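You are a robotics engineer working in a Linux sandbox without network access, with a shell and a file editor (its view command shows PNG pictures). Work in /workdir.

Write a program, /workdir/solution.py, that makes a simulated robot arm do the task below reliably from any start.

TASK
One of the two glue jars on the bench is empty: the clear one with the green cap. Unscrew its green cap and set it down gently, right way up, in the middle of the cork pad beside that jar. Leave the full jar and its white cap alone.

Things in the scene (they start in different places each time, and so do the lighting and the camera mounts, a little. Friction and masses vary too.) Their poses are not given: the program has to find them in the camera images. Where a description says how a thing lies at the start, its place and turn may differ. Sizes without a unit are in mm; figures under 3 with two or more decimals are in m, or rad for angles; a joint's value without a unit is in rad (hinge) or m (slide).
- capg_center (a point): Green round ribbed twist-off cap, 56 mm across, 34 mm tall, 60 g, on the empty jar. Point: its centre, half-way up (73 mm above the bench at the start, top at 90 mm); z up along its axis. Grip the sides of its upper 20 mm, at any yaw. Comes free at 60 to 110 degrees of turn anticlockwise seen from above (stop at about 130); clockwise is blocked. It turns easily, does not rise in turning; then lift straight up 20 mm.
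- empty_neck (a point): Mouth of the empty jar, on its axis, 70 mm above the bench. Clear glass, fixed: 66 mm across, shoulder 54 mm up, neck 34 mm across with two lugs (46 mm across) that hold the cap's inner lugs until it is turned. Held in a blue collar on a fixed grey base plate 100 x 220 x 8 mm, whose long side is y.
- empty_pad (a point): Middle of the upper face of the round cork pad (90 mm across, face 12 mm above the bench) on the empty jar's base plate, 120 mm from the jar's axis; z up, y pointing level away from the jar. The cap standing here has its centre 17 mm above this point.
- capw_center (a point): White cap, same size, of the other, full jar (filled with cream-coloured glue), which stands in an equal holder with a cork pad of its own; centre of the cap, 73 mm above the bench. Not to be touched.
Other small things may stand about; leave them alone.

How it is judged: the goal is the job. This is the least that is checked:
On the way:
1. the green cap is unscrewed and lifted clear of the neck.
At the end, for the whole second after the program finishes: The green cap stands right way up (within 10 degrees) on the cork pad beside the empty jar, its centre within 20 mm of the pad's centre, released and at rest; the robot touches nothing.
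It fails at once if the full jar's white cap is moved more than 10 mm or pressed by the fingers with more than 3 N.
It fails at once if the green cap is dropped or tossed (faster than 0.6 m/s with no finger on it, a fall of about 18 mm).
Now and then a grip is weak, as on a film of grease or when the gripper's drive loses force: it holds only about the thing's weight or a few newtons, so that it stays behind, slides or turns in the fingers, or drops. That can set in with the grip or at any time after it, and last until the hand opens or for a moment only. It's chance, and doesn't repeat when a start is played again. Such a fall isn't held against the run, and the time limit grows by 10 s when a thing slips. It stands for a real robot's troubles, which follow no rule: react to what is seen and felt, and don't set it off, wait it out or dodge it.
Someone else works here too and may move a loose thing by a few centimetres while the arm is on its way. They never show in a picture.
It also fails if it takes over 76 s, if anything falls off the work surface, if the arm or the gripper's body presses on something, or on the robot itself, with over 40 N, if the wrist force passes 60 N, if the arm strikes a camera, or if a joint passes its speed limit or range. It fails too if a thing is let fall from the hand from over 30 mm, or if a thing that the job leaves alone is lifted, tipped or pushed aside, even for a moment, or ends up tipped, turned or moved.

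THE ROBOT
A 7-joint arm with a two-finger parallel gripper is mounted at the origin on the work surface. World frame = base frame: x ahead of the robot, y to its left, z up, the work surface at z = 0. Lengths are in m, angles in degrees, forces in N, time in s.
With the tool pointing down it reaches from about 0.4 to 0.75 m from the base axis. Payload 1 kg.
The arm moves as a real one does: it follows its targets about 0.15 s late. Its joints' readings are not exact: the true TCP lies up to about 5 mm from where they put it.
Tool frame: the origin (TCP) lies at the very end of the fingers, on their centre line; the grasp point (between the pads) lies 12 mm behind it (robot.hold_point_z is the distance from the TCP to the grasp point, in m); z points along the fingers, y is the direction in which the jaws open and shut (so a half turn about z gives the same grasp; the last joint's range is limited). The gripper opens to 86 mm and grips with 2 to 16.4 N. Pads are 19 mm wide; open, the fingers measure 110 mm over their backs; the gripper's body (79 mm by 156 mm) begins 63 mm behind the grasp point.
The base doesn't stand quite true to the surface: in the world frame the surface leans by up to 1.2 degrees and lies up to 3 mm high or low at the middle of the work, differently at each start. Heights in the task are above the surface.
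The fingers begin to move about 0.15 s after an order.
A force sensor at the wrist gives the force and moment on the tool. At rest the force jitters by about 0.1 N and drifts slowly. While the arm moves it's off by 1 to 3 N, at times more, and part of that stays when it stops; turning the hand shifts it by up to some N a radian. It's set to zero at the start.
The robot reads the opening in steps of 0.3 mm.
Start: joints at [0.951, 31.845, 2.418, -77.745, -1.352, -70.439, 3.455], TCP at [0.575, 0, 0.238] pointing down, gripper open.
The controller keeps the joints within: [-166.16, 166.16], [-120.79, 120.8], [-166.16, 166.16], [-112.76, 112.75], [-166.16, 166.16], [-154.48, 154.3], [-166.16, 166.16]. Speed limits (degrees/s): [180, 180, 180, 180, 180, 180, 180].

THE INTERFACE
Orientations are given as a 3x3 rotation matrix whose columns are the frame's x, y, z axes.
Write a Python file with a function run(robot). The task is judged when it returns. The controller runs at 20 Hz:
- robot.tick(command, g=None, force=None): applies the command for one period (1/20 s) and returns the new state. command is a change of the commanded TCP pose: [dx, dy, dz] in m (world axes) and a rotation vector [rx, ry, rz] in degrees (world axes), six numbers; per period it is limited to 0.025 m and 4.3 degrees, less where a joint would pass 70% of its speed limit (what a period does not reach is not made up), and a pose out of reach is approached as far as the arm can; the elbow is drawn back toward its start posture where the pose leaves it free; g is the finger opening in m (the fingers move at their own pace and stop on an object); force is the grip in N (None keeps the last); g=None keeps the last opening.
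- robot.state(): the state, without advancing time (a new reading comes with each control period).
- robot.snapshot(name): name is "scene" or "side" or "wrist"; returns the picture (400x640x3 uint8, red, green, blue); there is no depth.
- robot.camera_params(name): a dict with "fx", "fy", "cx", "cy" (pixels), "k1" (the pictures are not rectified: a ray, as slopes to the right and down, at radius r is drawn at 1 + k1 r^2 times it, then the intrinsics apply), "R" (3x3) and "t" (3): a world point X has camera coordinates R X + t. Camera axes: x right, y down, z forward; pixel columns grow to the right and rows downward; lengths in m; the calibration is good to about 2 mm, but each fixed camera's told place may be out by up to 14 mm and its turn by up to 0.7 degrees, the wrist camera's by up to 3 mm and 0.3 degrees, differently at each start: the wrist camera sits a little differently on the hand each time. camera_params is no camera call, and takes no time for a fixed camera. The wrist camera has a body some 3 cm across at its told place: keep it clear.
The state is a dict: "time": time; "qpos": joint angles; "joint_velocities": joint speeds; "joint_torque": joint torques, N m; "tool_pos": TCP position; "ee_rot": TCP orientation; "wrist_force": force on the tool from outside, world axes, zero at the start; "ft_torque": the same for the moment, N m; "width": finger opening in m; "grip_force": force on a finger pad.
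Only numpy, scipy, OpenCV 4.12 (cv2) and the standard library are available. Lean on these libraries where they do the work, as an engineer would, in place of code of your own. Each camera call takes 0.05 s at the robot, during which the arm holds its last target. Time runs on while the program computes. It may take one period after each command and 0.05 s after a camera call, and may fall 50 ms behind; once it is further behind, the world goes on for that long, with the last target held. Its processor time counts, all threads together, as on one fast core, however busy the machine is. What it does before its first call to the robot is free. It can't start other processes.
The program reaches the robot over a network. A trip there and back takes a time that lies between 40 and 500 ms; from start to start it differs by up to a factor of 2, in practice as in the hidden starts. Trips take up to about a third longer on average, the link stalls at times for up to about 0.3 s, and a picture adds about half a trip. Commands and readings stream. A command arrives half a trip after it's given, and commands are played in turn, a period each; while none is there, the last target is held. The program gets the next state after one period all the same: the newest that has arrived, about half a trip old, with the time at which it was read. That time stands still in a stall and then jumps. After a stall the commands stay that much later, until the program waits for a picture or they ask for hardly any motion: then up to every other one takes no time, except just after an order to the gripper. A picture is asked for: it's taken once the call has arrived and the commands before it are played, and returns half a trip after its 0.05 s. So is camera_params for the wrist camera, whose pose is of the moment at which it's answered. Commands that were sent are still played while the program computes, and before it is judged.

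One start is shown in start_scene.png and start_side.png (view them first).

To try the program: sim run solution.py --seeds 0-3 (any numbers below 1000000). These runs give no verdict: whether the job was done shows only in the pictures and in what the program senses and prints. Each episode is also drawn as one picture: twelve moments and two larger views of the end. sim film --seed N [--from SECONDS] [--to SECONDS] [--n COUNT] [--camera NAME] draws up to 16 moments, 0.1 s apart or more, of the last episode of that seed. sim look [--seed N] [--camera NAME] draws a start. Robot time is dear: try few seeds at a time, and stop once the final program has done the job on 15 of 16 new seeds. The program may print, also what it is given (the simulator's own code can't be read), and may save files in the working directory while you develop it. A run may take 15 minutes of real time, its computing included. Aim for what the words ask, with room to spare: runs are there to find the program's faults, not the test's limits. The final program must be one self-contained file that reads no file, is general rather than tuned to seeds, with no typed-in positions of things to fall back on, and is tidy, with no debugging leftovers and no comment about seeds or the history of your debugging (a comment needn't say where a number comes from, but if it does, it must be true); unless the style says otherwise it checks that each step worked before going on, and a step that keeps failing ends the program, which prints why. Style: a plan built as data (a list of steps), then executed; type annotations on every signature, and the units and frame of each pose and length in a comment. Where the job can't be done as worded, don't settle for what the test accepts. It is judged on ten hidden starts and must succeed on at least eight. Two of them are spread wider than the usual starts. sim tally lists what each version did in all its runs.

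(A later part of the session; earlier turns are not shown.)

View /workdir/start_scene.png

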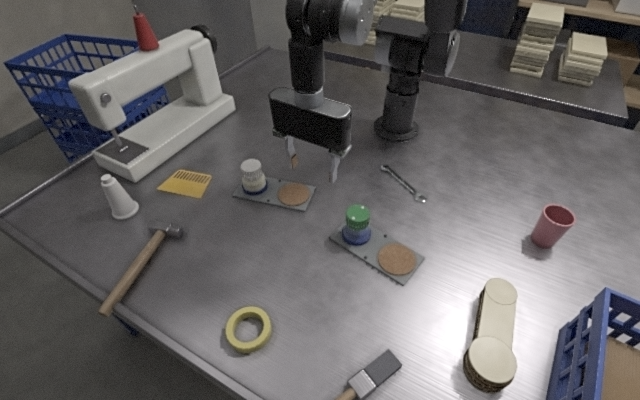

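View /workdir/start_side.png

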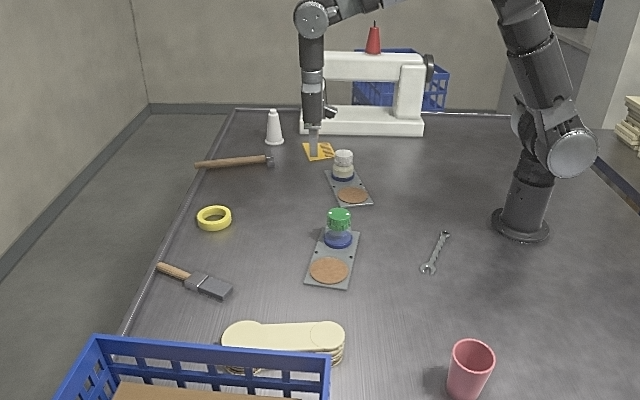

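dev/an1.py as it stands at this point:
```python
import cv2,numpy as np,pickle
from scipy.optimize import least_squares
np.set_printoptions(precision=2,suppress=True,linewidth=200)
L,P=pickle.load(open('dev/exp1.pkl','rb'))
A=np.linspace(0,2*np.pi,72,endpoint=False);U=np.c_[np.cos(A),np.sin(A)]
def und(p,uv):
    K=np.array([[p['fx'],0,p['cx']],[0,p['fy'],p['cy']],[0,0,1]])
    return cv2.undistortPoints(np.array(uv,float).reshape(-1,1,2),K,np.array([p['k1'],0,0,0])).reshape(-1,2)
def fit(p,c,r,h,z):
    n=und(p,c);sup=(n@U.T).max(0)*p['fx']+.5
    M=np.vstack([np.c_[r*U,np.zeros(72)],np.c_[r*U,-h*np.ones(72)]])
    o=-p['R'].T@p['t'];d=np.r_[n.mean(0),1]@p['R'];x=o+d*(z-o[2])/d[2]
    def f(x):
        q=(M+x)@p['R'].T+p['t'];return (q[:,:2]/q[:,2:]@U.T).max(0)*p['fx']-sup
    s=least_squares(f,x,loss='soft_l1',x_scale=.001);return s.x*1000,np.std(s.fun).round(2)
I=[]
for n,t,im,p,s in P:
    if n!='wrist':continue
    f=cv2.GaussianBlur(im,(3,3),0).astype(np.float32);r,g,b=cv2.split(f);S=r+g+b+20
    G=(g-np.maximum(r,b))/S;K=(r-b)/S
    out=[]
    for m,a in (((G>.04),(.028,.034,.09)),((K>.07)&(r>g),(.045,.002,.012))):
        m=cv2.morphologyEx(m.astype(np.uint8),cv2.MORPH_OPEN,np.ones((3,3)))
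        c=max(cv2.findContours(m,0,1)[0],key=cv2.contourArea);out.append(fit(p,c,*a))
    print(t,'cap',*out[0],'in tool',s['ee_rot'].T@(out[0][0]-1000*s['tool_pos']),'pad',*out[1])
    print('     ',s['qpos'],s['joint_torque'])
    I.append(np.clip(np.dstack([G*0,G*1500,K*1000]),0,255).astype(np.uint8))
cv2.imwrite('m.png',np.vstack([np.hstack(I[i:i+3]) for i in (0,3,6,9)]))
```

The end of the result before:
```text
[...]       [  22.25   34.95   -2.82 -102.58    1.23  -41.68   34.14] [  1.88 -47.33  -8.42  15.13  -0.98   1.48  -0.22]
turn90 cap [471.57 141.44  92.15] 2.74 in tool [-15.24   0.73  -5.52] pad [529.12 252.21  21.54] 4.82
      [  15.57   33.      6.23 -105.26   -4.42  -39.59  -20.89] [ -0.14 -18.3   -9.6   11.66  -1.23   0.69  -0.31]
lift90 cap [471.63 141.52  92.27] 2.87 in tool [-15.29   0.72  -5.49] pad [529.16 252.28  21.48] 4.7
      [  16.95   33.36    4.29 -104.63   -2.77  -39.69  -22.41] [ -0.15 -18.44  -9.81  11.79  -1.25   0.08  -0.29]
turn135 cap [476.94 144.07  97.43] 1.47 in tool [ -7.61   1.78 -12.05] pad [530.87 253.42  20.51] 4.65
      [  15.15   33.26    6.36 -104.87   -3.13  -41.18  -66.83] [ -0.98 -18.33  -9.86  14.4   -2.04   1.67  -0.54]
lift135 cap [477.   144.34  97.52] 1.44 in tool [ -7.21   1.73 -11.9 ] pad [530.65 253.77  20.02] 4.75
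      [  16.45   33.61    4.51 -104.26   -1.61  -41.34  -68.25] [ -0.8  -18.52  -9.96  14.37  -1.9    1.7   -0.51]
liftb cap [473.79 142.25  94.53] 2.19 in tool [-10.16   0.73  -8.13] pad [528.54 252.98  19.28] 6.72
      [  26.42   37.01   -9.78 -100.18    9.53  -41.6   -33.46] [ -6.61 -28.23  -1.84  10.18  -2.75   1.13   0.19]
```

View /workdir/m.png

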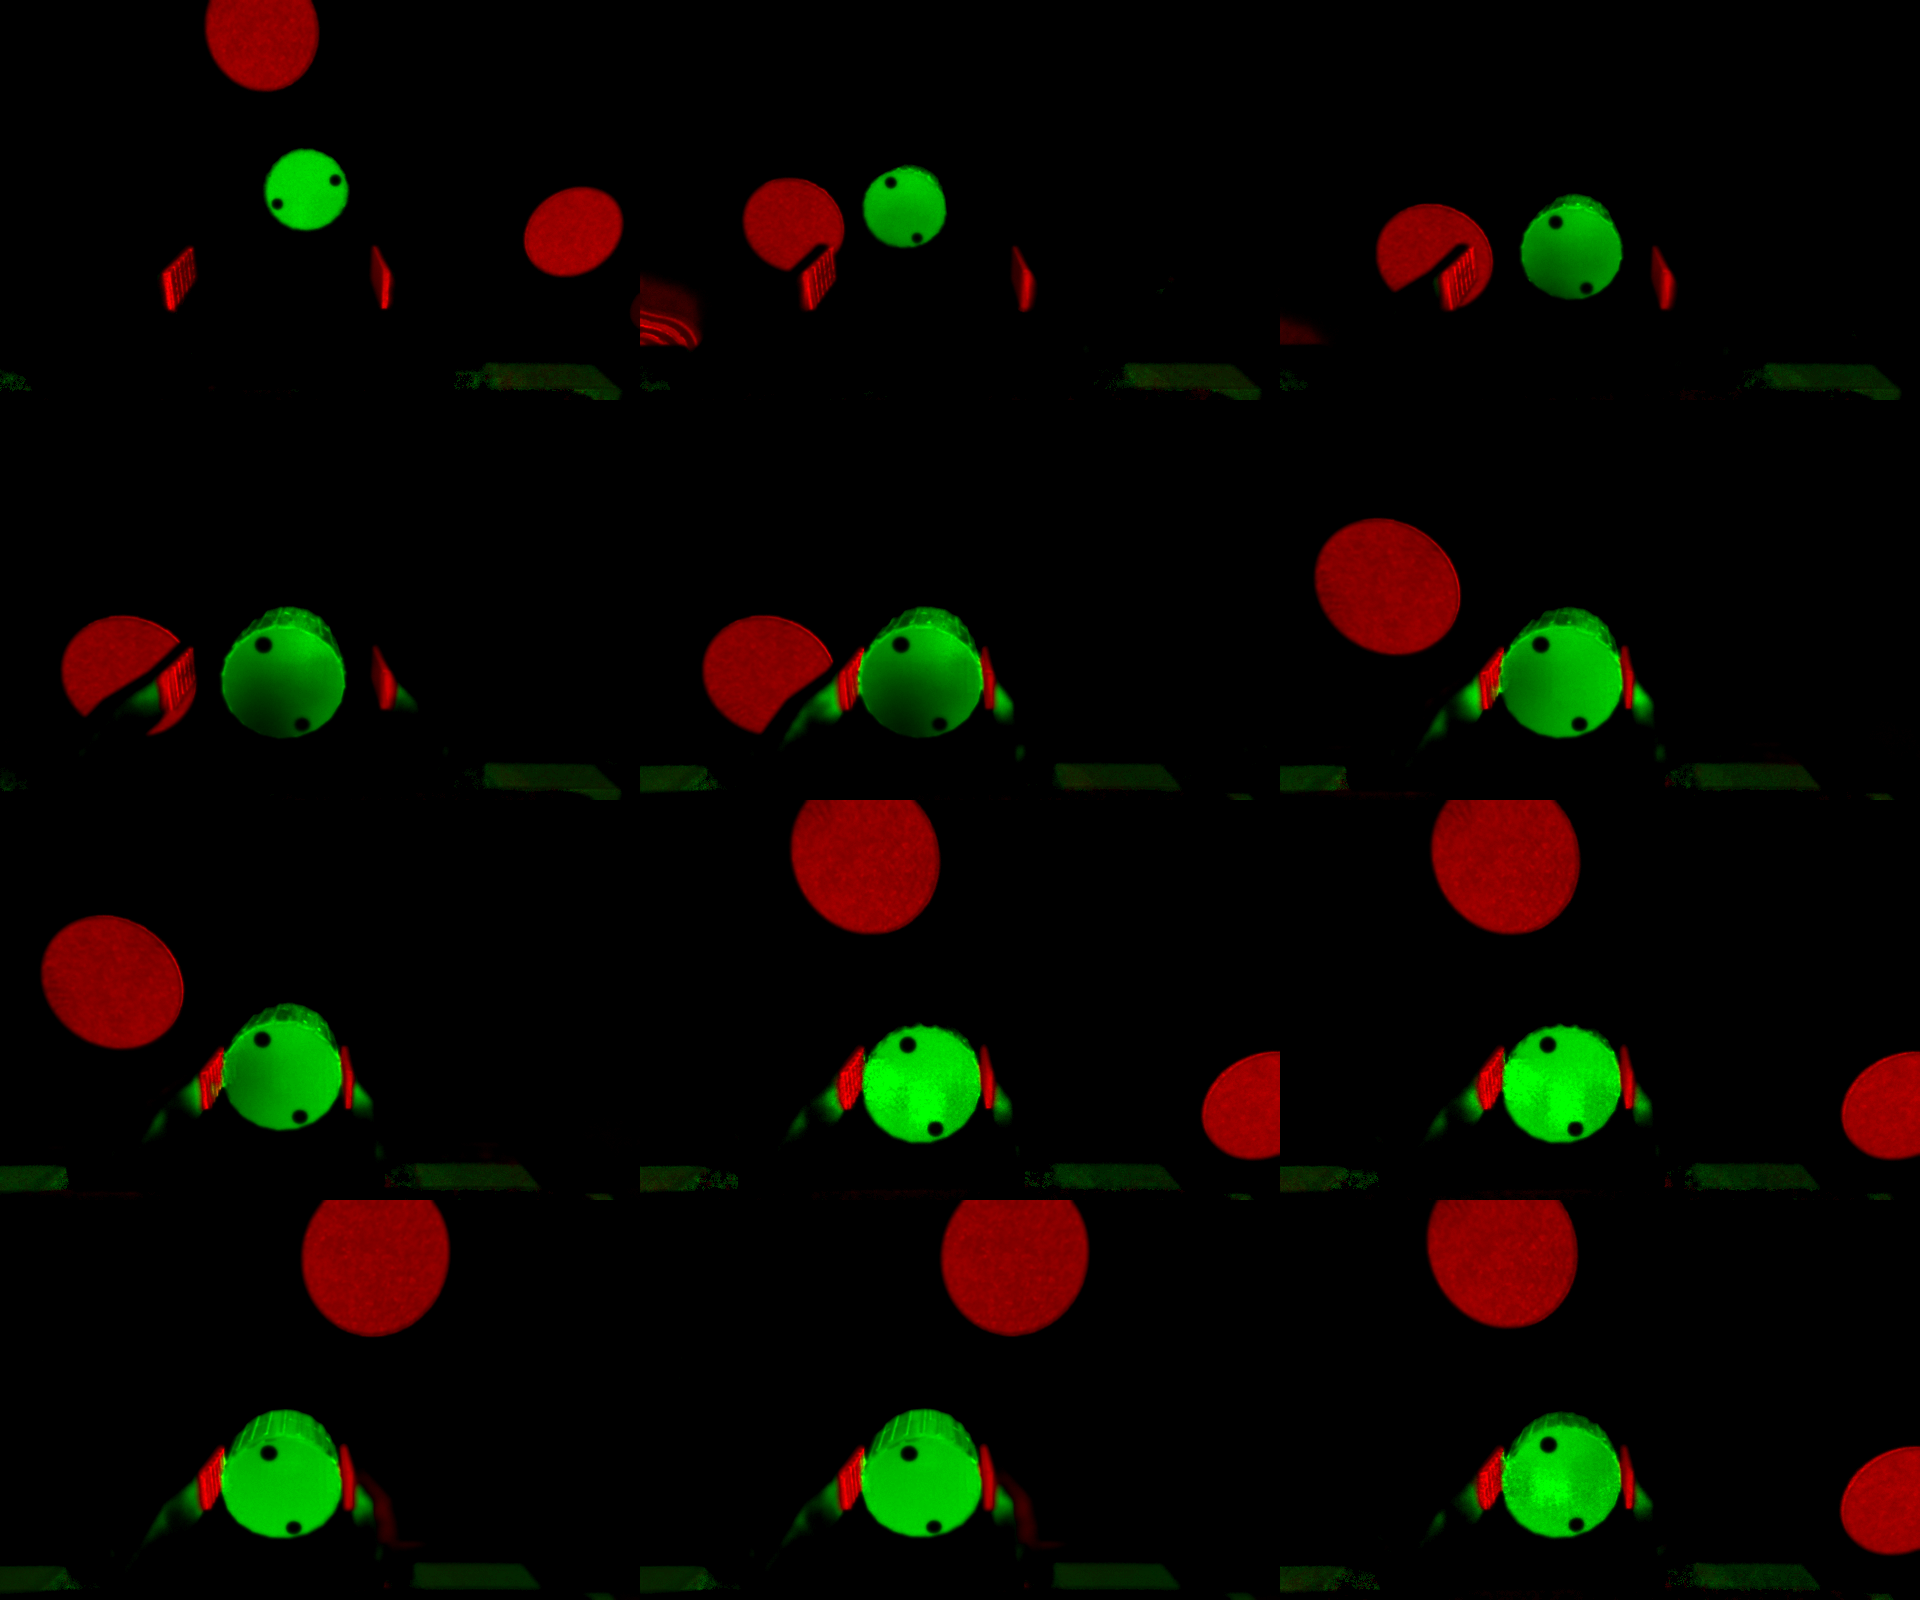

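```bash
cd /workdir; cat > solution.py <<'E'
"""Unscrew the green cap from the empty glue jar and stand it on that jar's cork pad.

The fixed cameras find the jar roughly. The wrist camera then measures the cap by the two
white dots on its top, which give its place, its height and how far it has been turned.
The job is the list of steps in build_plan(); execute() runs it.

Units: m, degrees, N, s. World frame: the robot's base, z up. Tool frame: origin at the TCP,
z along the fingers, y along the jaws' travel. A yaw or a bearing is an angle about world z
from world x, anticlockwise seen from above.
"""
from dataclasses import dataclass
from itertools import combinations
from typing import Any, Callable, Optional

import cv2
import numpy as np
from scipy.spatial.transform import Rotation

Array = np.ndarray
State = dict[str, Any]
Guard = Callable[[State], bool]

# The things. Lengths in m; heights are along world z, above the bench.
CAP_RADIUS = 0.028
CAP_HEIGHT = 0.034
DOT_SPACING = 0.042       # between the centres of the two dots on the cap's top
CLOSED_CAP_TOP = 0.090    # height of the cap's top while it is on the jar
PAD_FACE = 0.012          # height of the pad's upper face
PAD_RADIUS = 0.045
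PAD_DISTANCE = 0.120      # level, from the jar's axis to the pad's centre
FREE_TURNS = (87.0, 105.0, 120.0)  # degrees of turn to lift at; the next if the lugs hold

# The hand's poses. Lengths in m, along world z unless said otherwise.
SURVEY_HEIGHT = 0.200     # of the TCP, for a view of the whole plate
VIEW_REACH = (0.42, 0.72)  # level distance of the TCP from the base axis for that view
HOVER = 0.022             # TCP above the cap's top, for a close view
GRIP_DEPTH = 0.017        # TCP below the cap's top when gripping
LIFT = 0.025              # rise of the cap off the jar
PAD_HOVER = 0.016         # cap's rim above the pad at the end of the carry
CREEP_RANGE = 0.006       # contact is felt for from this far above the expected height
OPEN_WIDTH = 0.086        # finger opening along tool y
SHUT_WIDTH = 0.040        # finger opening ordered for a grip, along tool y
GRIP_FORCE = 12.0         # N
LANDING_GRIP = 5.0        # N; lets the cap yield in the fingers rather than be pressed down

PERIOD = 0.05             # s
TRAVEL_SPEED = 0.12       # m/s, mean over a move
NEAR_SPEED = 0.04         # m/s, mean over a move close to things
CREEP_SPEED = 0.003       # m/s
TURN_SPEED = 45.0         # degrees/s, mean over a move
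MAX_FAILURES = 3          # of any one step
UP = np.array([0.0, 0.0, 1.0])  # world frame


class StepFailed(Exception):
    """A step's check did not pass; the message says why."""


def require(condition: bool, reason: str) -> None:
    if not condition:
        raise StepFailed(reason)


# ---------------------------------------------------------------- geometry

def bearing(vector: Array) -> float:
    """Bearing (degrees) of a world vector."""
    return float(np.degrees(np.arctan2(vector[1], vector[0])))


def level_length(vector: Array) -> float:
    """Length of the x, y part of a vector, in the vector's unit and frame."""
    return float(np.hypot(vector[0], vector[1]))


def fold(angle: float, centre: float) -> float:
    """The angle (degrees) plus the half turns that bring it nearest to centre."""
    return (angle - centre + 90.0) % 180.0 - 90.0 + centre


def pointing_down(yaw: float) -> Array:
    """World orientation of the tool pointing down, its x axis at a yaw (degrees)."""
    return Rotation.from_euler("xz", [180.0, yaw], degrees=True).as_matrix()


def at_height(point: Array, z: float) -> Array:
    """The world point (m) with its height set to world z (m)."""
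    return np.array([point[0], point[1], z])


@dataclass(frozen=True)
class View:
    """A picture and the camera that took it."""
    image: Array       # red, green, blue; balanced so that the bench is grey
    matrix: Array      # intrinsics, pixels
    distortion: Array  # OpenCV's coefficients
    axes: Array        # the camera's orientation, world frame
    origin: Array      # the camera's place, m, world frame

    def rays(self, pixels: Array) -> Array:
        """World directions through pixels, scaled so that each falls 1 m in world z."""
        slopes = cv2.undistortPoints(np.asarray(pixels, float).reshape(-1, 1, 2),
                                     self.matrix, self.distortion).reshape(-1, 2)
        rays = np.column_stack([slopes, np.ones(len(slopes))]) @ self.axes.T
        return rays / np.maximum(-rays[:, 2:], 1e-6)

    def on_plane(self, pixels: Array, z: float) -> Array:
        """World points (m) at which the pixels' rays meet the level plane at world z (m)."""
        return self.origin + self.rays(pixels) * (self.origin[2] - z)

    def project(self, points: Array) -> Array:
        """Pixels of world points (m)."""
        local = (np.reshape(points, (-1, 3)) - self.origin) @ self.axes  # m, camera frame
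        return cv2.projectPoints(local, np.zeros(3), np.zeros(3),
                                 self.matrix, self.distortion)[0].reshape(-1, 2)


def make_view(picture: Array, params: dict[str, Any], axes: Array, origin: Array) -> View:
    """A View from a camera whose orientation and origin (m) are in the world frame."""
    sample = picture[::8, ::8].reshape(-1, 3) + 1.0
    tint = np.median(sample / sample.mean(axis=1, keepdims=True), axis=0)
    matrix = np.array([[params["fx"], 0.0, params["cx"]],
                       [0.0, params["fy"], params["cy"]],
                       [0.0, 0.0, 1.0]])
    return View(picture / tint.astype(np.float32), matrix,
                np.array([params["k1"], 0.0, 0.0, 0.0]), axes, origin)


def camera_pose(params: dict[str, Any]) -> tuple[Array, Array]:
    """A camera's orientation and origin (m) in the world frame."""
    axes = np.asarray(params["R"]).T
    return axes, -axes @ np.asarray(params["t"])


# ---------------------------------------------------------------- vision

@dataclass(frozen=True)
class Cap:
    """The green cap, seen right way up."""
    top: Array    # centre of its top face, m, world frame
    angle: float  # bearing of the line through its dots, degrees, up to half turns


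def disc(diameter: float) -> Array:
    """A round structuring element about diameter pixels across."""
    size = max(3, int(diameter) | 1)
    return cv2.getStructuringElement(cv2.MORPH_ELLIPSE, (size, size))


def colour_masks(view: View) -> tuple[Array, Array]:
    """Masks of the green pixels and of the cork-coloured ones."""
    r, g, b = cv2.split(cv2.GaussianBlur(view.image, (3, 3), 0))
    total = r + g + b + 20.0
    green = g - np.maximum(r, b) > 0.035 * total
    cork = (r - b > 0.07 * total) & (r - g > 0.03 * total) & (g - b > 0.015 * total)
    return tuple(cv2.morphologyEx(mask.astype(np.uint8), cv2.MORPH_OPEN, disc(3))
                 for mask in (green, cork))


def outlines(mask: Array, min_area: float) -> list[Array]:
    """Pixel outlines of the mask's blobs of over min_area pixels, largest first."""
    found = cv2.findContours(mask, cv2.RETR_EXTERNAL, cv2.CHAIN_APPROX_NONE)[0]
    return sorted((c.reshape(-1, 2) for c in found if cv2.contourArea(c) > min_area),
                  key=cv2.contourArea, reverse=True)


def green_things(view: View, z: float) -> list[Array]:
    """Rough centres (m, world) of cap-sized green things in reach, taken to be at world z (m)."""
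    centres = []
    for outline in outlines(colour_masks(view)[0], 40):
        pixel, radius = cv2.minEnclosingCircle(outline)
        centre = view.on_plane(np.array(pixel), z)[0]
        size = radius * (centre - view.origin) @ view.axes[:, 2] / view.matrix[0, 0]  # m
        if 0.6 < size / CAP_RADIUS < 1.8 and centre[0] > 0.0 and 0.3 < level_length(centre) < 0.85:
            centres.append(centre)
    return centres


def find_pad(view: View, jar: Array) -> Optional[Array]:
    """Centre of the pad's face beside the closed cap whose top is at jar (both m, world)."""
    z = jar[2] - CLOSED_CAP_TOP + PAD_FACE  # m, world frame
    best, least = None, 0.030  # m: misfit of size, roundness and distance together
    for outline in outlines(colour_masks(view)[1], 80):
        rim = view.on_plane(outline, z)[:, :2].astype(np.float32)  # m, world x, y
        centre, radius = cv2.minEnclosingCircle(rim)
        centre = np.array([*centre, z])
        radius_by_area = np.sqrt(cv2.contourArea(cv2.convexHull(rim)) / np.pi)  # m
        misfit = (abs(radius - PAD_RADIUS) + abs(radius - radius_by_area)
                  + abs(level_length(centre - jar) - PAD_DISTANCE))
        if misfit < least:
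            best, least = centre, misfit
    return best


def bright_spots(view: View, outline: Array) -> list[Array]:
    """Pixel centres of the dot-sized pale spots on a green blob, clearest first."""
    centre, radius = cv2.minEnclosingCircle(outline)  # pixels
    corner = np.maximum(np.array(centre) - 1.4 * radius, 0).astype(int)
    side = int(2.8 * radius)
    red = view.image[corner[1]:corner[1] + side, corner[0]:corner[0] + side, 0]
    relief = cv2.morphologyEx(cv2.GaussianBlur(red, (3, 3), 0), cv2.MORPH_TOPHAT,
                              disc(0.38 * radius))
    within = cv2.circle(np.zeros_like(relief), tuple(map(int, centre - corner)), int(radius), 1, -1)
    strength = cv2.morphologyEx(relief, cv2.MORPH_OPEN, disc(0.11 * radius)) * within
    strength = cv2.GaussianBlur(strength, (0, 0), 0.05 * radius)
    spots = []
    for _ in range(5):
        _, peak, _, place = cv2.minMaxLoc(strength)
        if peak < 5.0:
            break
        window = cv2.circle(np.zeros_like(relief), place, round(0.18 * radius), 1, -1)
        moments = cv2.moments(np.clip(relief / peak - 0.4, 0.0, 0.3) * window)
        if moments["m00"] > 0.0:
            spots.append(corner + np.array([moments["m10"], moments["m01"]]) / moments["m00"])
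        cv2.circle(strength, place, round(0.3 * radius), 0, -1)
    return spots


def cap_fit(view: View, top: Array, blob: Array) -> float:
    """How well (0 to 1) an upright cap with its top at a world point (m) explains a blob mask."""
    angles = np.linspace(0.0, 2.0 * np.pi, 32, endpoint=False)
    rim = top + CAP_RADIUS * np.column_stack([np.cos(angles), np.sin(angles), 0.0 * angles])
    face, body = (
        cv2.fillConvexPoly(np.zeros_like(blob),
                           cv2.convexHull(view.project(points).round().astype(np.int32)), 1)
        for points in (rim, np.vstack([rim, rim - CAP_HEIGHT * UP])))
    face_is_green = cv2.countNonZero(face & blob) / max(cv2.countNonZero(face), 1)
    green_is_cap = cv2.countNonZero(body & blob) / cv2.countNonZero(blob)
    return face_is_green * green_is_cap ** 3


def find_cap(view: View) -> Optional[Cap]:
    """The cap in a wrist view, or None if no green top with its two dots shows."""
    green = colour_masks(view)[0]
    best, best_fit = None, 0.6
    for outline in outlines(green, 500)[:3]:
        blob = cv2.fillConvexPoly(np.zeros_like(green), cv2.convexHull(outline), 1)
        for pair in combinations(bright_spots(view, outline), 2):
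            first, second = view.rays(np.array(pair))
            drop = DOT_SPACING / max(level_length(first - second), 1e-6)  # m, below the camera
            if not 0.10 < drop < 0.45:
                continue
            top = view.origin + drop * (first + second) / 2.0  # m, world frame
            fit = cap_fit(view, top, blob)
            if fit > best_fit:
                best, best_fit = Cap(top, bearing(first - second)), fit
    return best


# ---------------------------------------------------------------- the arm

def holds_cap(state: State) -> bool:
    """Whether the fingers stand a cap's width apart, within 5 mm."""
    return abs(state["width"] - 2.0 * CAP_RADIUS) < 0.005


class Arm:
    """Straight moves with the tool pointing down, the gripper and the cameras."""

    def __init__(self, robot: Any) -> None:
        self.robot = robot
        self.state: State = robot.state()
        self.position = np.array(self.state["tool_pos"])  # commanded TCP, m, world frame
        self.axes = np.array(self.state["ee_rot"])        # commanded orientation, world frame
        self.lens: Optional[dict[str, Any]] = None        # the wrist camera's parameters
        self.camera_axes = np.eye(3)                      # its orientation, tool frame
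        self.camera_origin = np.zeros(3)                  # its place, m, tool frame

    @property
    def yaw(self) -> float:
        """Commanded yaw of the tool's x axis, degrees."""
        return bearing(self.axes[:, 0])

    def hold(self, seconds: float, until: Optional[Guard] = None) -> bool:
        """Keep still for a time (s); return True as soon as the condition is met."""
        for _ in range(round(seconds / PERIOD)):
            self.state = self.robot.tick(np.zeros(6))
            if until is not None and until(self.state):
                return True
        return False

    def follow(self, shift: Array, turn: Array, shares: Array, stop: Optional[Guard]) -> bool:
        """Play a shift (m) and a rotation vector (degrees), world axes, one share per period.

        Returns False if the guard stopped the motion.
        """
        for share in shares:
            self.state = self.robot.tick(share * np.concatenate([shift, turn]))
            self.position = self.position + share * shift
            self.axes = Rotation.from_rotvec(share * turn, degrees=True).as_matrix() @ self.axes
            if stop is not None and stop(self.state):
                return False
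        return True

    def move(self, target: Array, yaw: Optional[float] = None, speed: float = TRAVEL_SPEED,
             stop: Optional[Guard] = None) -> bool:
        """Ease the TCP to a world point (m) and yaw (degrees); False if the guard stopped it."""
        goal = pointing_down(self.yaw if yaw is None else yaw)
        shift = target - self.position
        turn = Rotation.from_matrix(goal @ self.axes.T).as_rotvec(degrees=True)
        seconds = max(np.linalg.norm(shift) / speed, np.linalg.norm(turn) / TURN_SPEED, 0.25)
        progress = (1.0 - np.cos(np.linspace(0.0, np.pi, int(seconds / PERIOD) + 2))) / 2.0
        return self.follow(shift, turn, np.diff(progress), stop)

    def creep_down(self, distance: float, stop: Guard) -> bool:
        """Go slowly down by up to distance (m, world z); True if the guard fired."""
        count = round(distance / CREEP_SPEED / PERIOD)
        return not self.follow(-distance * UP, np.zeros(3), np.full(count, 1.0 / count), stop)

    def arrive(self) -> None:
        """Wait until the readings, which come late, show the TCP within 1.5 mm of its target."""
        self.hold(1.5, lambda s: np.linalg.norm(s["tool_pos"] - self.position) < 0.0015)

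    def set_fingers(self, width: float, force: float) -> None:
        """Order a finger opening (m, along tool y) and a grip force (N)."""
        self.state = self.robot.tick(np.zeros(6), width, force)

    def force_guard(self, limit: float) -> Guard:
        """A guard that fires when the wrist force is over limit (N) from its present value."""
        baseline = np.array(self.state["wrist_force"])  # N, world axes
        return lambda s: np.linalg.norm(s["wrist_force"] - baseline) > limit

    def adopt_readings(self) -> None:
        """Take the read pose as the commanded one; for an arm at rest that touches nothing."""
        self.position = np.array(self.state["tool_pos"])
        self.axes = np.array(self.state["ee_rot"])

    def fixed_view(self, name: str) -> View:
        params = self.robot.camera_params(name)
        return make_view(self.robot.snapshot(name), params, *camera_pose(params))

    def wrist_view(self) -> View:
        """Let the arm come to rest and take a picture from the wrist."""
        self.hold(0.45)
        picture = self.robot.snapshot("wrist")
        if self.lens is None:
            self.read_camera_mount()
        self.state = self.robot.state()
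        tcp, tool = self.state["tool_pos"], self.state["ee_rot"]  # m, world frame
        return make_view(picture, self.lens, tool @ self.camera_axes,
                         tcp + tool @ self.camera_origin)

    def read_camera_mount(self) -> None:
        """Work out the wrist camera's told pose in the tool frame; for an arm at rest."""
        self.lens = self.robot.camera_params("wrist")
        state = self.robot.state()
        axes, origin = camera_pose(self.lens)
        self.camera_axes = state["ee_rot"].T @ axes
        self.camera_origin = state["ee_rot"].T @ (origin - state["tool_pos"])


# ---------------------------------------------------------------- the steps

@dataclass
class Job:
    """What the steps have found out so far."""
    arm: Arm
    jar: Optional[Array] = None  # centre of the closed cap's top, m, world frame
    pad: Optional[Array] = None  # centre of the pad's face, m, world frame
    cap: Optional[Cap] = None    # the cap as last seen
    closed_angle: float = 0.0    # bearing of the closed cap's dots, degrees
    held_at: Optional[Array] = None  # centre of the held cap's top, m, tool frame
    blocked_lifts: int = 0       # times that the lugs have held the cap back
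    view_shift: float = 0.0      # degrees of yaw added to look past glare

    @property
    def end_yaw(self) -> float:
        """The hand's yaw (degrees) after unscrewing; centres the turn in the wrist's range."""
        return bearing(self.jar) + FREE_TURNS[0] / 2.0 + self.view_shift

    @property
    def cap_on_jar(self) -> bool:
        offset = self.cap.top - self.jar  # m, world frame
        return level_length(offset) < 0.010 and abs(offset[2]) < 0.008

    @property
    def turn_left(self) -> float:
        """Degrees that the cap still has to turn anticlockwise before it is lifted."""
        turned = fold(self.cap.angle - self.closed_angle, 65.0)
        return FREE_TURNS[self.blocked_lifts] - turned

    def tcp_for(self, top: Array) -> Array:
        """The TCP position that puts the held cap's top at a point (both m, world frame)."""
        return top - self.arm.axes @ self.held_at


def view_from_above(job: Job, point: Array) -> View:
    """A wide wrist view with a world point (m) ahead of the fingers and the plate across it."""
    yaw = fold(bearing(job.pad - job.jar) - 90.0, 0.0) + job.view_shift
    tcp = point - pointing_down(yaw) @ [0.05, 0.0, 0.0]  # m: world frame less tool frame offset
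    tcp *= np.clip(level_length(tcp), *VIEW_REACH) / level_length(tcp)
    job.arm.move(at_height(tcp, SURVEY_HEIGHT), yaw)
    view = job.arm.wrist_view()
    job.arm.adopt_readings()
    return view


def look_closely(job: Job, yaw: float) -> Cap:
    """Hover over the cap at a yaw (degrees) and measure it afresh."""
    job.arm.move(job.cap.top + HOVER * UP, yaw)
    cap = find_cap(job.arm.wrist_view())
    job.arm.adopt_readings()
    require(cap is not None, "the cap's top does not show from close by")
    job.cap = cap
    return cap


def look_in_hand(job: Job) -> Optional[Cap]:
    """Check that the cap is still held, and measure it there unless glare hides its dots."""
    cap = find_cap(job.arm.wrist_view())
    state = job.arm.state
    require(holds_cap(state), "the cap has slipped out of the fingers")
    if cap is not None:
        job.cap = cap
        job.held_at = state["ee_rot"].T @ (cap.top - state["tool_pos"])
    return cap


def lower_onto(job: Job, top: Array) -> bool:
    """Lower the held cap until it is felt to stand, its top near a world point (m)."""
    arm = job.arm
    arm.move(job.tcp_for(top) + CREEP_RANGE * UP, speed=NEAR_SPEED / 2.0)
    arm.set_fingers(SHUT_WIDTH, LANDING_GRIP)
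    baseline = arm.state["wrist_force"][2]  # N, world z
    touched = arm.creep_down(3.0 * CREEP_RANGE, lambda s: s["wrist_force"][2] - baseline > 2.0)
    if touched:
        arm.move(at_height(arm.position, arm.state["tool_pos"][2]))
    return touched


def find_jar(job: Job) -> None:
    """Find a green cap with a cork pad beside it in either fixed camera."""
    for name in ("scene", "side"):
        view = job.arm.fixed_view(name)
        for centre in green_things(view, CLOSED_CAP_TOP - CAP_HEIGHT / 2.0):
            jar = at_height(centre, CLOSED_CAP_TOP)
            pad = find_pad(view, jar)
            if pad is not None:
                job.jar, job.pad = jar, pad
                return
    raise StepFailed("no green cap with a cork pad beside it is in sight")


def survey_plate(job: Job) -> None:
    """Measure the cap and the pad in one wrist view."""
    view = view_from_above(job, (job.jar + job.pad) / 2.0)
    cap = find_cap(view)
    require(cap is not None, "the wrist camera does not see the cap's top")
    require(abs(cap.top[2] - CLOSED_CAP_TOP) < 0.025, "the cap is not at the jar's height")
    jar = view.on_plane(view.project(cap.top), CLOSED_CAP_TOP)[0]  # m, world frame
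    pad = find_pad(view, jar)
    require(pad is not None, "the wrist camera does not see the pad")
    job.jar, job.pad, job.cap = jar, pad, Cap(jar, cap.angle)


def find_axis(job: Job) -> None:
    """Find the jar's axis from views at both ends of the turn.

    An error in the camera's told place turns with the hand and the jar does not,
    so the two views give both.
    """
    arm = job.arm
    rows, tops = [], []
    for yaw in (job.end_yaw, job.end_yaw - FREE_TURNS[0]):
        tops.append(look_closely(job, yaw).top)
        rows.append(np.hstack([np.eye(2), arm.axes[:2, :2]]))
    solution = np.linalg.solve(np.vstack(rows), np.concatenate([top[:2] for top in tops]))
    jar = at_height(solution[:2], np.mean(tops, axis=0)[2])  # m, world frame
    mount_error = np.append(solution[2:], 0.0)               # m, tool frame
    require(level_length(mount_error) < 0.008 and level_length(jar - job.jar) < 0.015,
            "the views of the cap disagree")
    arm.camera_origin = arm.camera_origin - mount_error
    towards_pad = at_height(job.pad - job.jar, 0.0) / level_length(job.pad - job.jar)
    job.pad = jar + PAD_DISTANCE * towards_pad + (PAD_FACE - CLOSED_CAP_TOP) * UP
    job.jar, job.cap, job.closed_angle = jar, Cap(jar, job.cap.angle), job.cap.angle


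def grip_cap(job: Job) -> None:
    """From the hover, go down round the cap and close on its upper sides."""
    arm = job.arm
    bumped = arm.force_guard(8.0)
    arm.move(job.cap.top + HOVER * UP, speed=NEAR_SPEED)
    clear = arm.move(job.cap.top - GRIP_DEPTH * UP, speed=NEAR_SPEED, stop=bumped)
    if clear:
        arm.arrive()
    require(clear and not bumped(arm.state), "the fingers met something on the way down")
    arm.set_fingers(SHUT_WIDTH, GRIP_FORCE)
    require(arm.hold(2.5, lambda s: holds_cap(s) and s["grip_force"] > 0.7 * GRIP_FORCE),
            "the fingers did not close firmly on the cap")
    job.held_at = np.array([0.0, 0.0, -GRIP_DEPTH])


def unscrew_cap(job: Job) -> None:
    """Turn the cap, if it is on the jar, until its lugs are clear, and see that it followed."""
    arm = job.arm
    if not job.cap_on_jar or abs(job.turn_left) < 5.0:
        return
    require(arm.move(arm.position, arm.yaw + job.turn_left, stop=arm.force_guard(20.0)),
            "the cap binds as it turns")
    if look_in_hand(job) is not None:
        require(abs(job.turn_left) < 12.0, f"the cap is {job.turn_left:.0f} degrees short")
    require(arm.state["grip_force"] > 0.5 * GRIP_FORCE, "the grip has lost its force")


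def lift_cap(job: Job) -> None:
    """Lift the cap straight up until it is clear of the neck."""
    arm = job.arm
    gripped_at = job.held_at  # m, tool frame
    caught = arm.force_guard(9.0)
    target = at_height(arm.position, job.tcp_for(job.jar + LIFT * UP)[2])  # m, world frame
    free = arm.move(target, speed=NEAR_SPEED / 2.0 if job.cap_on_jar else NEAR_SPEED, stop=caught)
    if free:
        look_in_hand(job)
    if not free or caught(arm.state):
        job.blocked_lifts += 1
        raise StepFailed("the lugs still hold the cap")
    if job.held_at[2] - gripped_at[2] > 0.005:
        lower_onto(job, job.jar)
        raise StepFailed("the cap has slid down in the fingers")


def carry_cap(job: Job) -> None:
    """Take the cap level past the jar, then down to just above the middle of the pad."""
    arm = job.arm
    target = job.tcp_for(job.pad + (CAP_HEIGHT + PAD_HOVER) * UP)  # m, world frame
    for waypoint in (at_height(target, arm.position[2]), target):
        require(arm.move(waypoint, speed=2.0 * NEAR_SPEED, stop=lambda s: not holds_cap(s)),
                "the cap has slipped out of the fingers")
    look_in_hand(job)


def set_cap_down(job: Job) -> None:
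    """Lower the cap until the wrist feels the pad."""
    touched = lower_onto(job, job.pad + CAP_HEIGHT * UP)
    require(touched, "the pad was not felt under the cap")


def let_go(job: Job) -> None:
    """Open the fingers and rise straight up until they are clear above the jars."""
    arm = job.arm
    arm.set_fingers(OPEN_WIDTH, GRIP_FORCE)
    require(arm.hold(2.5, lambda s: s["width"] > OPEN_WIDTH - 0.010), "the fingers did not open")
    arm.move(at_height(arm.position, max(arm.position[2], job.jar[2] + LIFT + HOVER)))


def inspect_result(job: Job) -> None:
    """See that the cap stands right way up in the middle of the pad."""
    cap = find_cap(job.arm.wrist_view())
    require(cap is not None, "the cap's top does not show on the pad")
    offset = cap.top - CAP_HEIGHT * UP - job.pad  # m, world frame
    report = f"the cap stands {1000 * level_length(offset):.1f} mm from the middle of the pad"
    require(level_length(offset) < 0.010 and abs(offset[2]) < 0.012, report)
    print(report)


def change_viewpoint(job: Job) -> None:
    """Recovery: raise the hand out of the fixed cameras' way, and look from another yaw next."""
    job.view_shift = -30.0 if job.view_shift > 0.0 else 30.0
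    job.arm.move(at_height(job.arm.position, 1.5 * SURVEY_HEIGHT))


def return_to_cap(job: Job) -> None:
    """Recovery: let go, find the cap wherever it now stands, and hover over it."""
    let_go(job)
    cap = find_cap(job.arm.wrist_view())
    if cap is None:
        cap = find_cap(view_from_above(job, (job.jar + job.pad) / 2.0))
    require(cap is not None, "the cap is not to be seen right way up")
    job.cap = cap
    if job.cap_on_jar:
        look_closely(job, job.end_yaw - job.turn_left)
    else:
        yaw = fold(bearing(cap.top - job.jar), bearing(job.jar))  # the jaws pass beside the jar
        job.arm.move(at_height(cap.top, job.arm.position[2]), yaw)
        look_closely(job, yaw)


# ---------------------------------------------------------------- the plan

@dataclass(frozen=True)
class Step:
    name: str
    action: Callable[[Job], None]             # raises StepFailed if its check does not pass
    recovery: Optional[Callable[[Job], None]]  # done after a failure
    resume_at: str                            # the step to go on from after that


def build_plan() -> list[Step]:
    return [
        Step("find jar", find_jar, change_viewpoint, "find jar"),
        Step("survey plate", survey_plate, change_viewpoint, "find jar"),
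        Step("find axis", find_axis, change_viewpoint, "survey plate"),
        Step("grip", grip_cap, return_to_cap, "grip"),
        Step("unscrew", unscrew_cap, return_to_cap, "grip"),
        Step("lift", lift_cap, return_to_cap, "grip"),
        Step("carry", carry_cap, return_to_cap, "grip"),
        Step("set down", set_cap_down, None, "let go"),
        Step("let go", let_go, None, "let go"),
        Step("inspect", inspect_result, return_to_cap, "grip"),
    ]


def execute(plan: list[Step], job: Job) -> None:
    """Run the steps in order, recovering from failures; give up on a step that keeps failing."""
    names = [step.name for step in plan]
    failures = dict.fromkeys(names, 0)
    index = 0
    while index < len(plan):
        step = plan[index]
        try:
            step.action(job)
            index += 1
        except StepFailed as failure:
            print(f"'{step.name}' failed at {job.arm.state['time']:.1f} s: {failure}")
            failures[step.name] += 1
            require(failures[step.name] < MAX_FAILURES, f"'{step.name}' keeps failing: {failure}")
            if step.recovery is not None:
                step.recovery(job)
            index = names.index(step.resume_at)


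def run(robot: Any) -> None:
    cv2.setNumThreads(1)
    try:
        execute(build_plan(), Job(Arm(robot)))
    except StepFailed as failure:
        print(f"Stopped: {failure}")
E
cat > dev/an2.py <<'E'
import sys; sys.path.insert(0,'/workdir')
import pickle,time,numpy as np,cv2
from solution import *
np.set_printoptions(precision=2,suppress=True,linewidth=200)
L,P=pickle.load(open('dev/exp1.pkl','rb'));I=[]
for n,t,im,p,s in P:
    t0=time.time();v=make_view(im,p,*camera_pose(p))
    if n!='wrist':
        for c in green_things(v,.073): print(n,c*1000,find_pad(v,at_height(c,.09)))
        continue
    c=find_cap(v);dt=time.time()-t0
    if c is None: print(t,None);continue
    pad=find_pad(v,c.top)
    print(t,c.top*1000,round(c.angle,1),s['ee_rot'].T@(c.top-s['tool_pos'])*1000,None if pad is None else (pad*1000,round(level_length(pad-c.top),4)),round(dt,3))
    g=np.mgrid[-40:40:.2,-40:40:.2].reshape(2,-1).T/1000
    uv=v.project(c.top+np.c_[g,0*g[:,0]]).reshape(400,400,2).astype(np.float32)
    o=cv2.remap(im,uv,None,cv2.INTER_CUBIC)[...,::-1].copy();cv2.circle(o,(200,200),140,(0,0,255),1);I.append(o)
cv2.imwrite('m.png',np.vstack([np.hstack(I[i:i+4]) for i in (0,4)]))
E
python3 dev/an2.py
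```

View /workdir/m.png

```text
scene [444.45 139.83  73.  ] [0.51 0.25 0.01]
side [468.05 151.93  73.  ] [0.52 0.26 0.01]
look45 [474.97 146.74  97.55] -22.4 [18.78 11.17 62.56] (array([530.5 , 254.44,  19.55]), 0.1212) 0.011
look-45 [469.55 147.25  98.17] -22.5 [  5.94 -16.99  61.62] None 0.007
low [469.33 146.38  98.53] -22.5 [-5.64  4.72 15.88] (array([525.07, 254.58,  20.53]), 0.1217) 0.015
desc [470.11 146.14  97.83] -22.3 [ -4.     3.93 -18.07] (array([528.86, 253.53,  19.83]), 0.1224) 0.016
close [471.21 147.07  98.41] -22.4 [ -3.98   2.79 -17.82] (array([526.49, 254.09,  20.41]), 0.1204) 0.02
turn30 [471.24 144.79  98.19] -172.6 [ -4.29   2.6  -17.2 ] (array([528.3 , 253.95,  20.19]), 0.1232) 0.02
lift30 [471.21 144.4  100.13] -172.5 [ -3.88   2.48 -12.41] (array([529.33, 252.38,  22.13]), 0.1226) 0.016
turn90 [480.31 146.73 105.52] 60.5 [ -4.76   3.28 -18.43] (array([530.15, 250.78,  27.52]), 0.1154) 0.016
lift90 [480.52 146.92 105.93] 60.4 [ -4.61   3.3  -18.68] (array([529.87, 250.6 ,  27.93]), 0.1148) 0.02
turn135 [475.63 154.65 115.82] -66.2 [  3.48   0.5  -30.14] (array([527.55, 251.21,  37.82]), 0.1096) 0.018
lift135 [475.46 153.64 114.32] -65.5 [  2.55   0.23 -28.44] (array([527.89, 251.64,  36.32]), 0.1111) 0.018
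liftb [477.37 142.81  99.08] 61.4 [ -7.08   2.91 -12.55] (array([529.21, 253.24,  21.08]), 0.122) 0.018
side [473.44 152.09  73.  ] [0.52 0.26 0.01]
scene [447.93 138.96  73.  ] [0.51 0.25 0.01]
```

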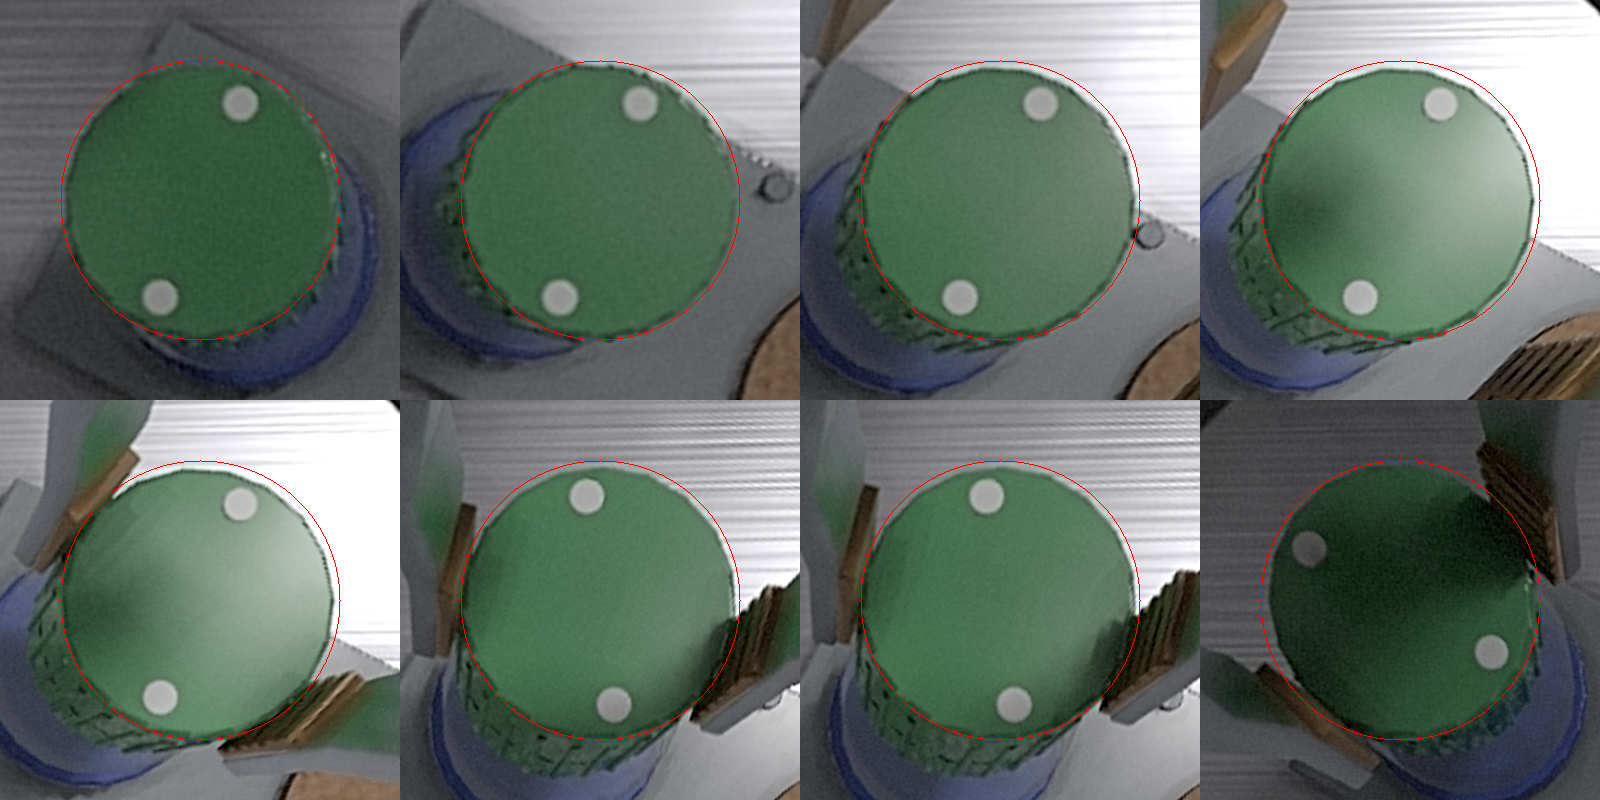

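```bash
cd /workdir; mkdir -p dev/logs; cat > dev/tail.py <<'E'

# ---- development logging
import pickle as _pk, time as _tm
_run=run; _plan=build_plan; _T=['']; _L=[]; _V=[]; _J=[]
class _R:
    def __init__(s,r): s.r=r
    def __getattr__(s,n): return getattr(s.r,n)
    def tick(s,c,g=None,f=None):
        c,g,f=_fault(c,g,f)
        st=s.r.tick(c,g,f); _L.append(dict(st,tag=_T[0],cp=_J[0].arm.position.copy(),cy=_J[0].arm.yaw)); return st
def _fault(c,g,f): return c,g,f
_fc=find_cap
def find_cap(v):
    c=_fc(v); s=_J[0].arm.state
    _V.append((_T[0],dict(v.__dict__),s))
    print('  view %-12s t=%.1f'%(_T[0],s['time']),None if c is None else '%s %.1f tool %s'%(c.top*1000,c.angle,s['ee_rot'].T@(c.top-s['tool_pos'])*1000),'F',s['wrist_force'])
    return c
def build_plan():
    def w(n,f):
        def g(job):
            _T[0]=n; _J[:]=[job]; f(job)
        return f and g
    return [Step(s.name,w(s.name,s.action),w('R:'+s.name,s.recovery),s.resume_at) for s in _plan()]
def run(robot):
    np.set_printoptions(precision=1,suppress=True)
    try: _run(_R(robot))
    finally:
        n='/workdir/dev/logs/%d.pkl'%(_tm.time()*1000%1e8); print(n,'jar',_J[0].jar*1000,'pad',_J[0].pad*1000)
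        _pk.dump((_L,_V),open(n,'wb'))
E
cat > dev/show.py <<'E'
import sys,pickle,numpy as np,cv2
np.set_printoptions(precision=1,suppress=True,linewidth=200)
L,V=pickle.load(open(sys.argv[1],'rb'))
I=[cv2.putText(np.clip(v['image'],0,255).astype(np.uint8)[...,::-1].copy(),t,(5,20),0,.7,(0,0,255),2) for t,v,s in V]
while len(I)%3:I.append(I[0]*0)
cv2.imwrite('/workdir/m.png',np.vstack([np.hstack(I[i:i+3]) for i in range(0,len(I),3)]))
for s in L[::int(sys.argv[2])]:
    if s['tag'] in sys.argv[3:]:
        R=s['ee_rot'];print('%.2f'%s['time'],s['tag'],s['cp']*1000,(s['tool_pos']-s['cp'])*1000,'%.0f %.0f'%(s['cy'],np.degrees(np.arctan2(R[1,0],R[0,0]))),s['wrist_force'],'%.2f %.1f %.1f'%(s['ft_torque'][2],s['width']*1000,s['grip_force']))
E
cat solution.py dev/tail.py > dev/logged.py; sim run dev/logged.py --seeds 0-2
```

```text
seed 0: ran (27.92 s)
  peaks (forces smoothed over 0.04 s; joint_speed as a share of its limit): {'wrist_N': 8.68, 'joint_speed': 0.39}
  printed:
      view survey plate t=4.0 [470.2 147.6  97.2] -22.4 tool [ 61.5  44.6 114. ] F [ 1.2 -0.7  0.8]
      view find axis    t=7.1 [474.9 147.   97.9] -22.5 tool [ 2.3  5.  13.7] F [-2.4 -0.8  1. ]
      view find axis    t=10.1 [470.5 145.5  98.9] -22.5 tool [-4.1  3.8 21. ] F [ 1.2 -0.4  0.9]
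      view unscrew      t=15.6 [471.4 149.8 100. ] 64.6 tool [  1.   -0.9 -17.4] F [-1.6 -1.2  0.4]
      view lift         t=17.9 [471.6 150.1 121. ] 64.6 tool [  0.9  -1.1 -12.8] F [-2.3 -0.8  0.2]
      view carry        t=21.1 [527.2 255.5  72.7] 64.6 tool [  1.7  -0.8 -14.8] F [-2.2 -0.8  0.6]
      view inspect      t=26.5 [525.1 254.5  54.1] 64.7 tool [ 0.6 -1.6 91.1] F [-2.3 -1.   1. ]
    the cap stands 2.1 mm from the middle of the pad
    /workdir/dev/logs/88200313.pkl jar [471.9 148.6  98.4] pad [527.1 255.1  20.4]
seed 1: ran (28.53 s)
  peaks (forces smoothed over 0.04 s; joint_speed as a share of its limit): {'wrist_N': 8.32, 'joint_speed': 0.36}
  printed:
      view survey plate t=4.1 [ 611.4 -324.8   93. ] -152.1 tool [ 34.1  60.6 110.5] F [ 0.5  1.1 -0.1]
      view find axis    t=6.1 [ 612.  -324.4   93.2] -152.3 tool [ 0.3 -0.6 19.2] F [0.2 0.6 0.1]
      view find axis    t=9.1 [ 612.1 -325.2   94.2] -152.2 tool [ 1.2  0.1 20.4] F [-1.8  0.2  0. ]
      view unscrew      t=14.7 [ 611.7 -324.7   96.7] -65.3 tool [ -0.3  -0.5 -16.8] F [ 0.3  0.4 -0.5]
      view lift         t=16.9 [ 611.5 -324.7  120.7] -65.3 tool [ -0.3  -0.5 -16.8] F [ 0.4  0.4 -0.7]
      view carry        t=20.2 [ 558.  -216.8   65.4] -65.1 tool [ -0.4  -0.5 -16.7] F [ 0.2  0.5 -0.8]
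      view inspect      t=27.1 [ 560.4 -216.8   49.3] 115.1 tool [ 1.4 -0.2 91.2] F [ 0.5  0.3 -0.2]
    the cap stands 1.4 mm from the middle of the pad
    /workdir/dev/logs/88200409.pkl jar [ 611.7 -324.8   93.7] pad [ 558.9 -217.    15.7]
seed 2: ran (30.02 s)
  peaks (forces smoothed over 0.04 s; joint_speed as a share of its limit): {'wrist_N': 10.35, 'joint_speed': 0.33}
  printed:
      view survey plate t=5.1 [ 419.9 -374.1   86. ] 3.6 tool [ 43.   87.1 114.4] F [ 0.3 -0.1 -0. ]
      view find axis    t=7.5 [ 418.1 -374.9   85.3] 3.6 tool [-2.6  1.7 26.8] F [-0.1  0.1  0.1]
      view find axis    t=10.6 [ 417.  -371.6   86.9] -176.2 tool [-3.4  0.7 20.3] F [-0.7 -0.4  0. ]
      view unscrew      t=16.5 [ 419.7 -372.    86.7] -89.1 tool [  0.5  -0.4 -16.7] F [ 0.2 -0.2 -0.8]
      view lift         t=19.0 [ 420.2 -372.5  113.2] -89.3 tool [  0.5  -0.4 -16.7] F [ 0.1  0.3 -0.8]
      view carry        t=22.6 [ 415.8 -252.    57.8] -89.1 tool [  0.5  -0.4 -16.8] F [ 0.2 -0.3 -0.8]
      view inspect      t=28.5 [ 417.1 -253.1   43.4] 91.1 tool [ 1.1  0.2 89.5] F [ 0.2 -0.1 -0. ]
    the cap stands 0.3 mm from the middle of the pad
    /workdir/dev/logs/88203307.pkl jar [ 419.3 -372.7   86.1] pad [ 417.  -252.7    8.1]
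seed 0 drawn, picture: /workdir/pics/film_5_0.png
seed 1 drawn, picture: /workdir/pics/film_5_1.png
seed 2 drawn, picture: /workdir/pics/film_5_2.png
3 run
```

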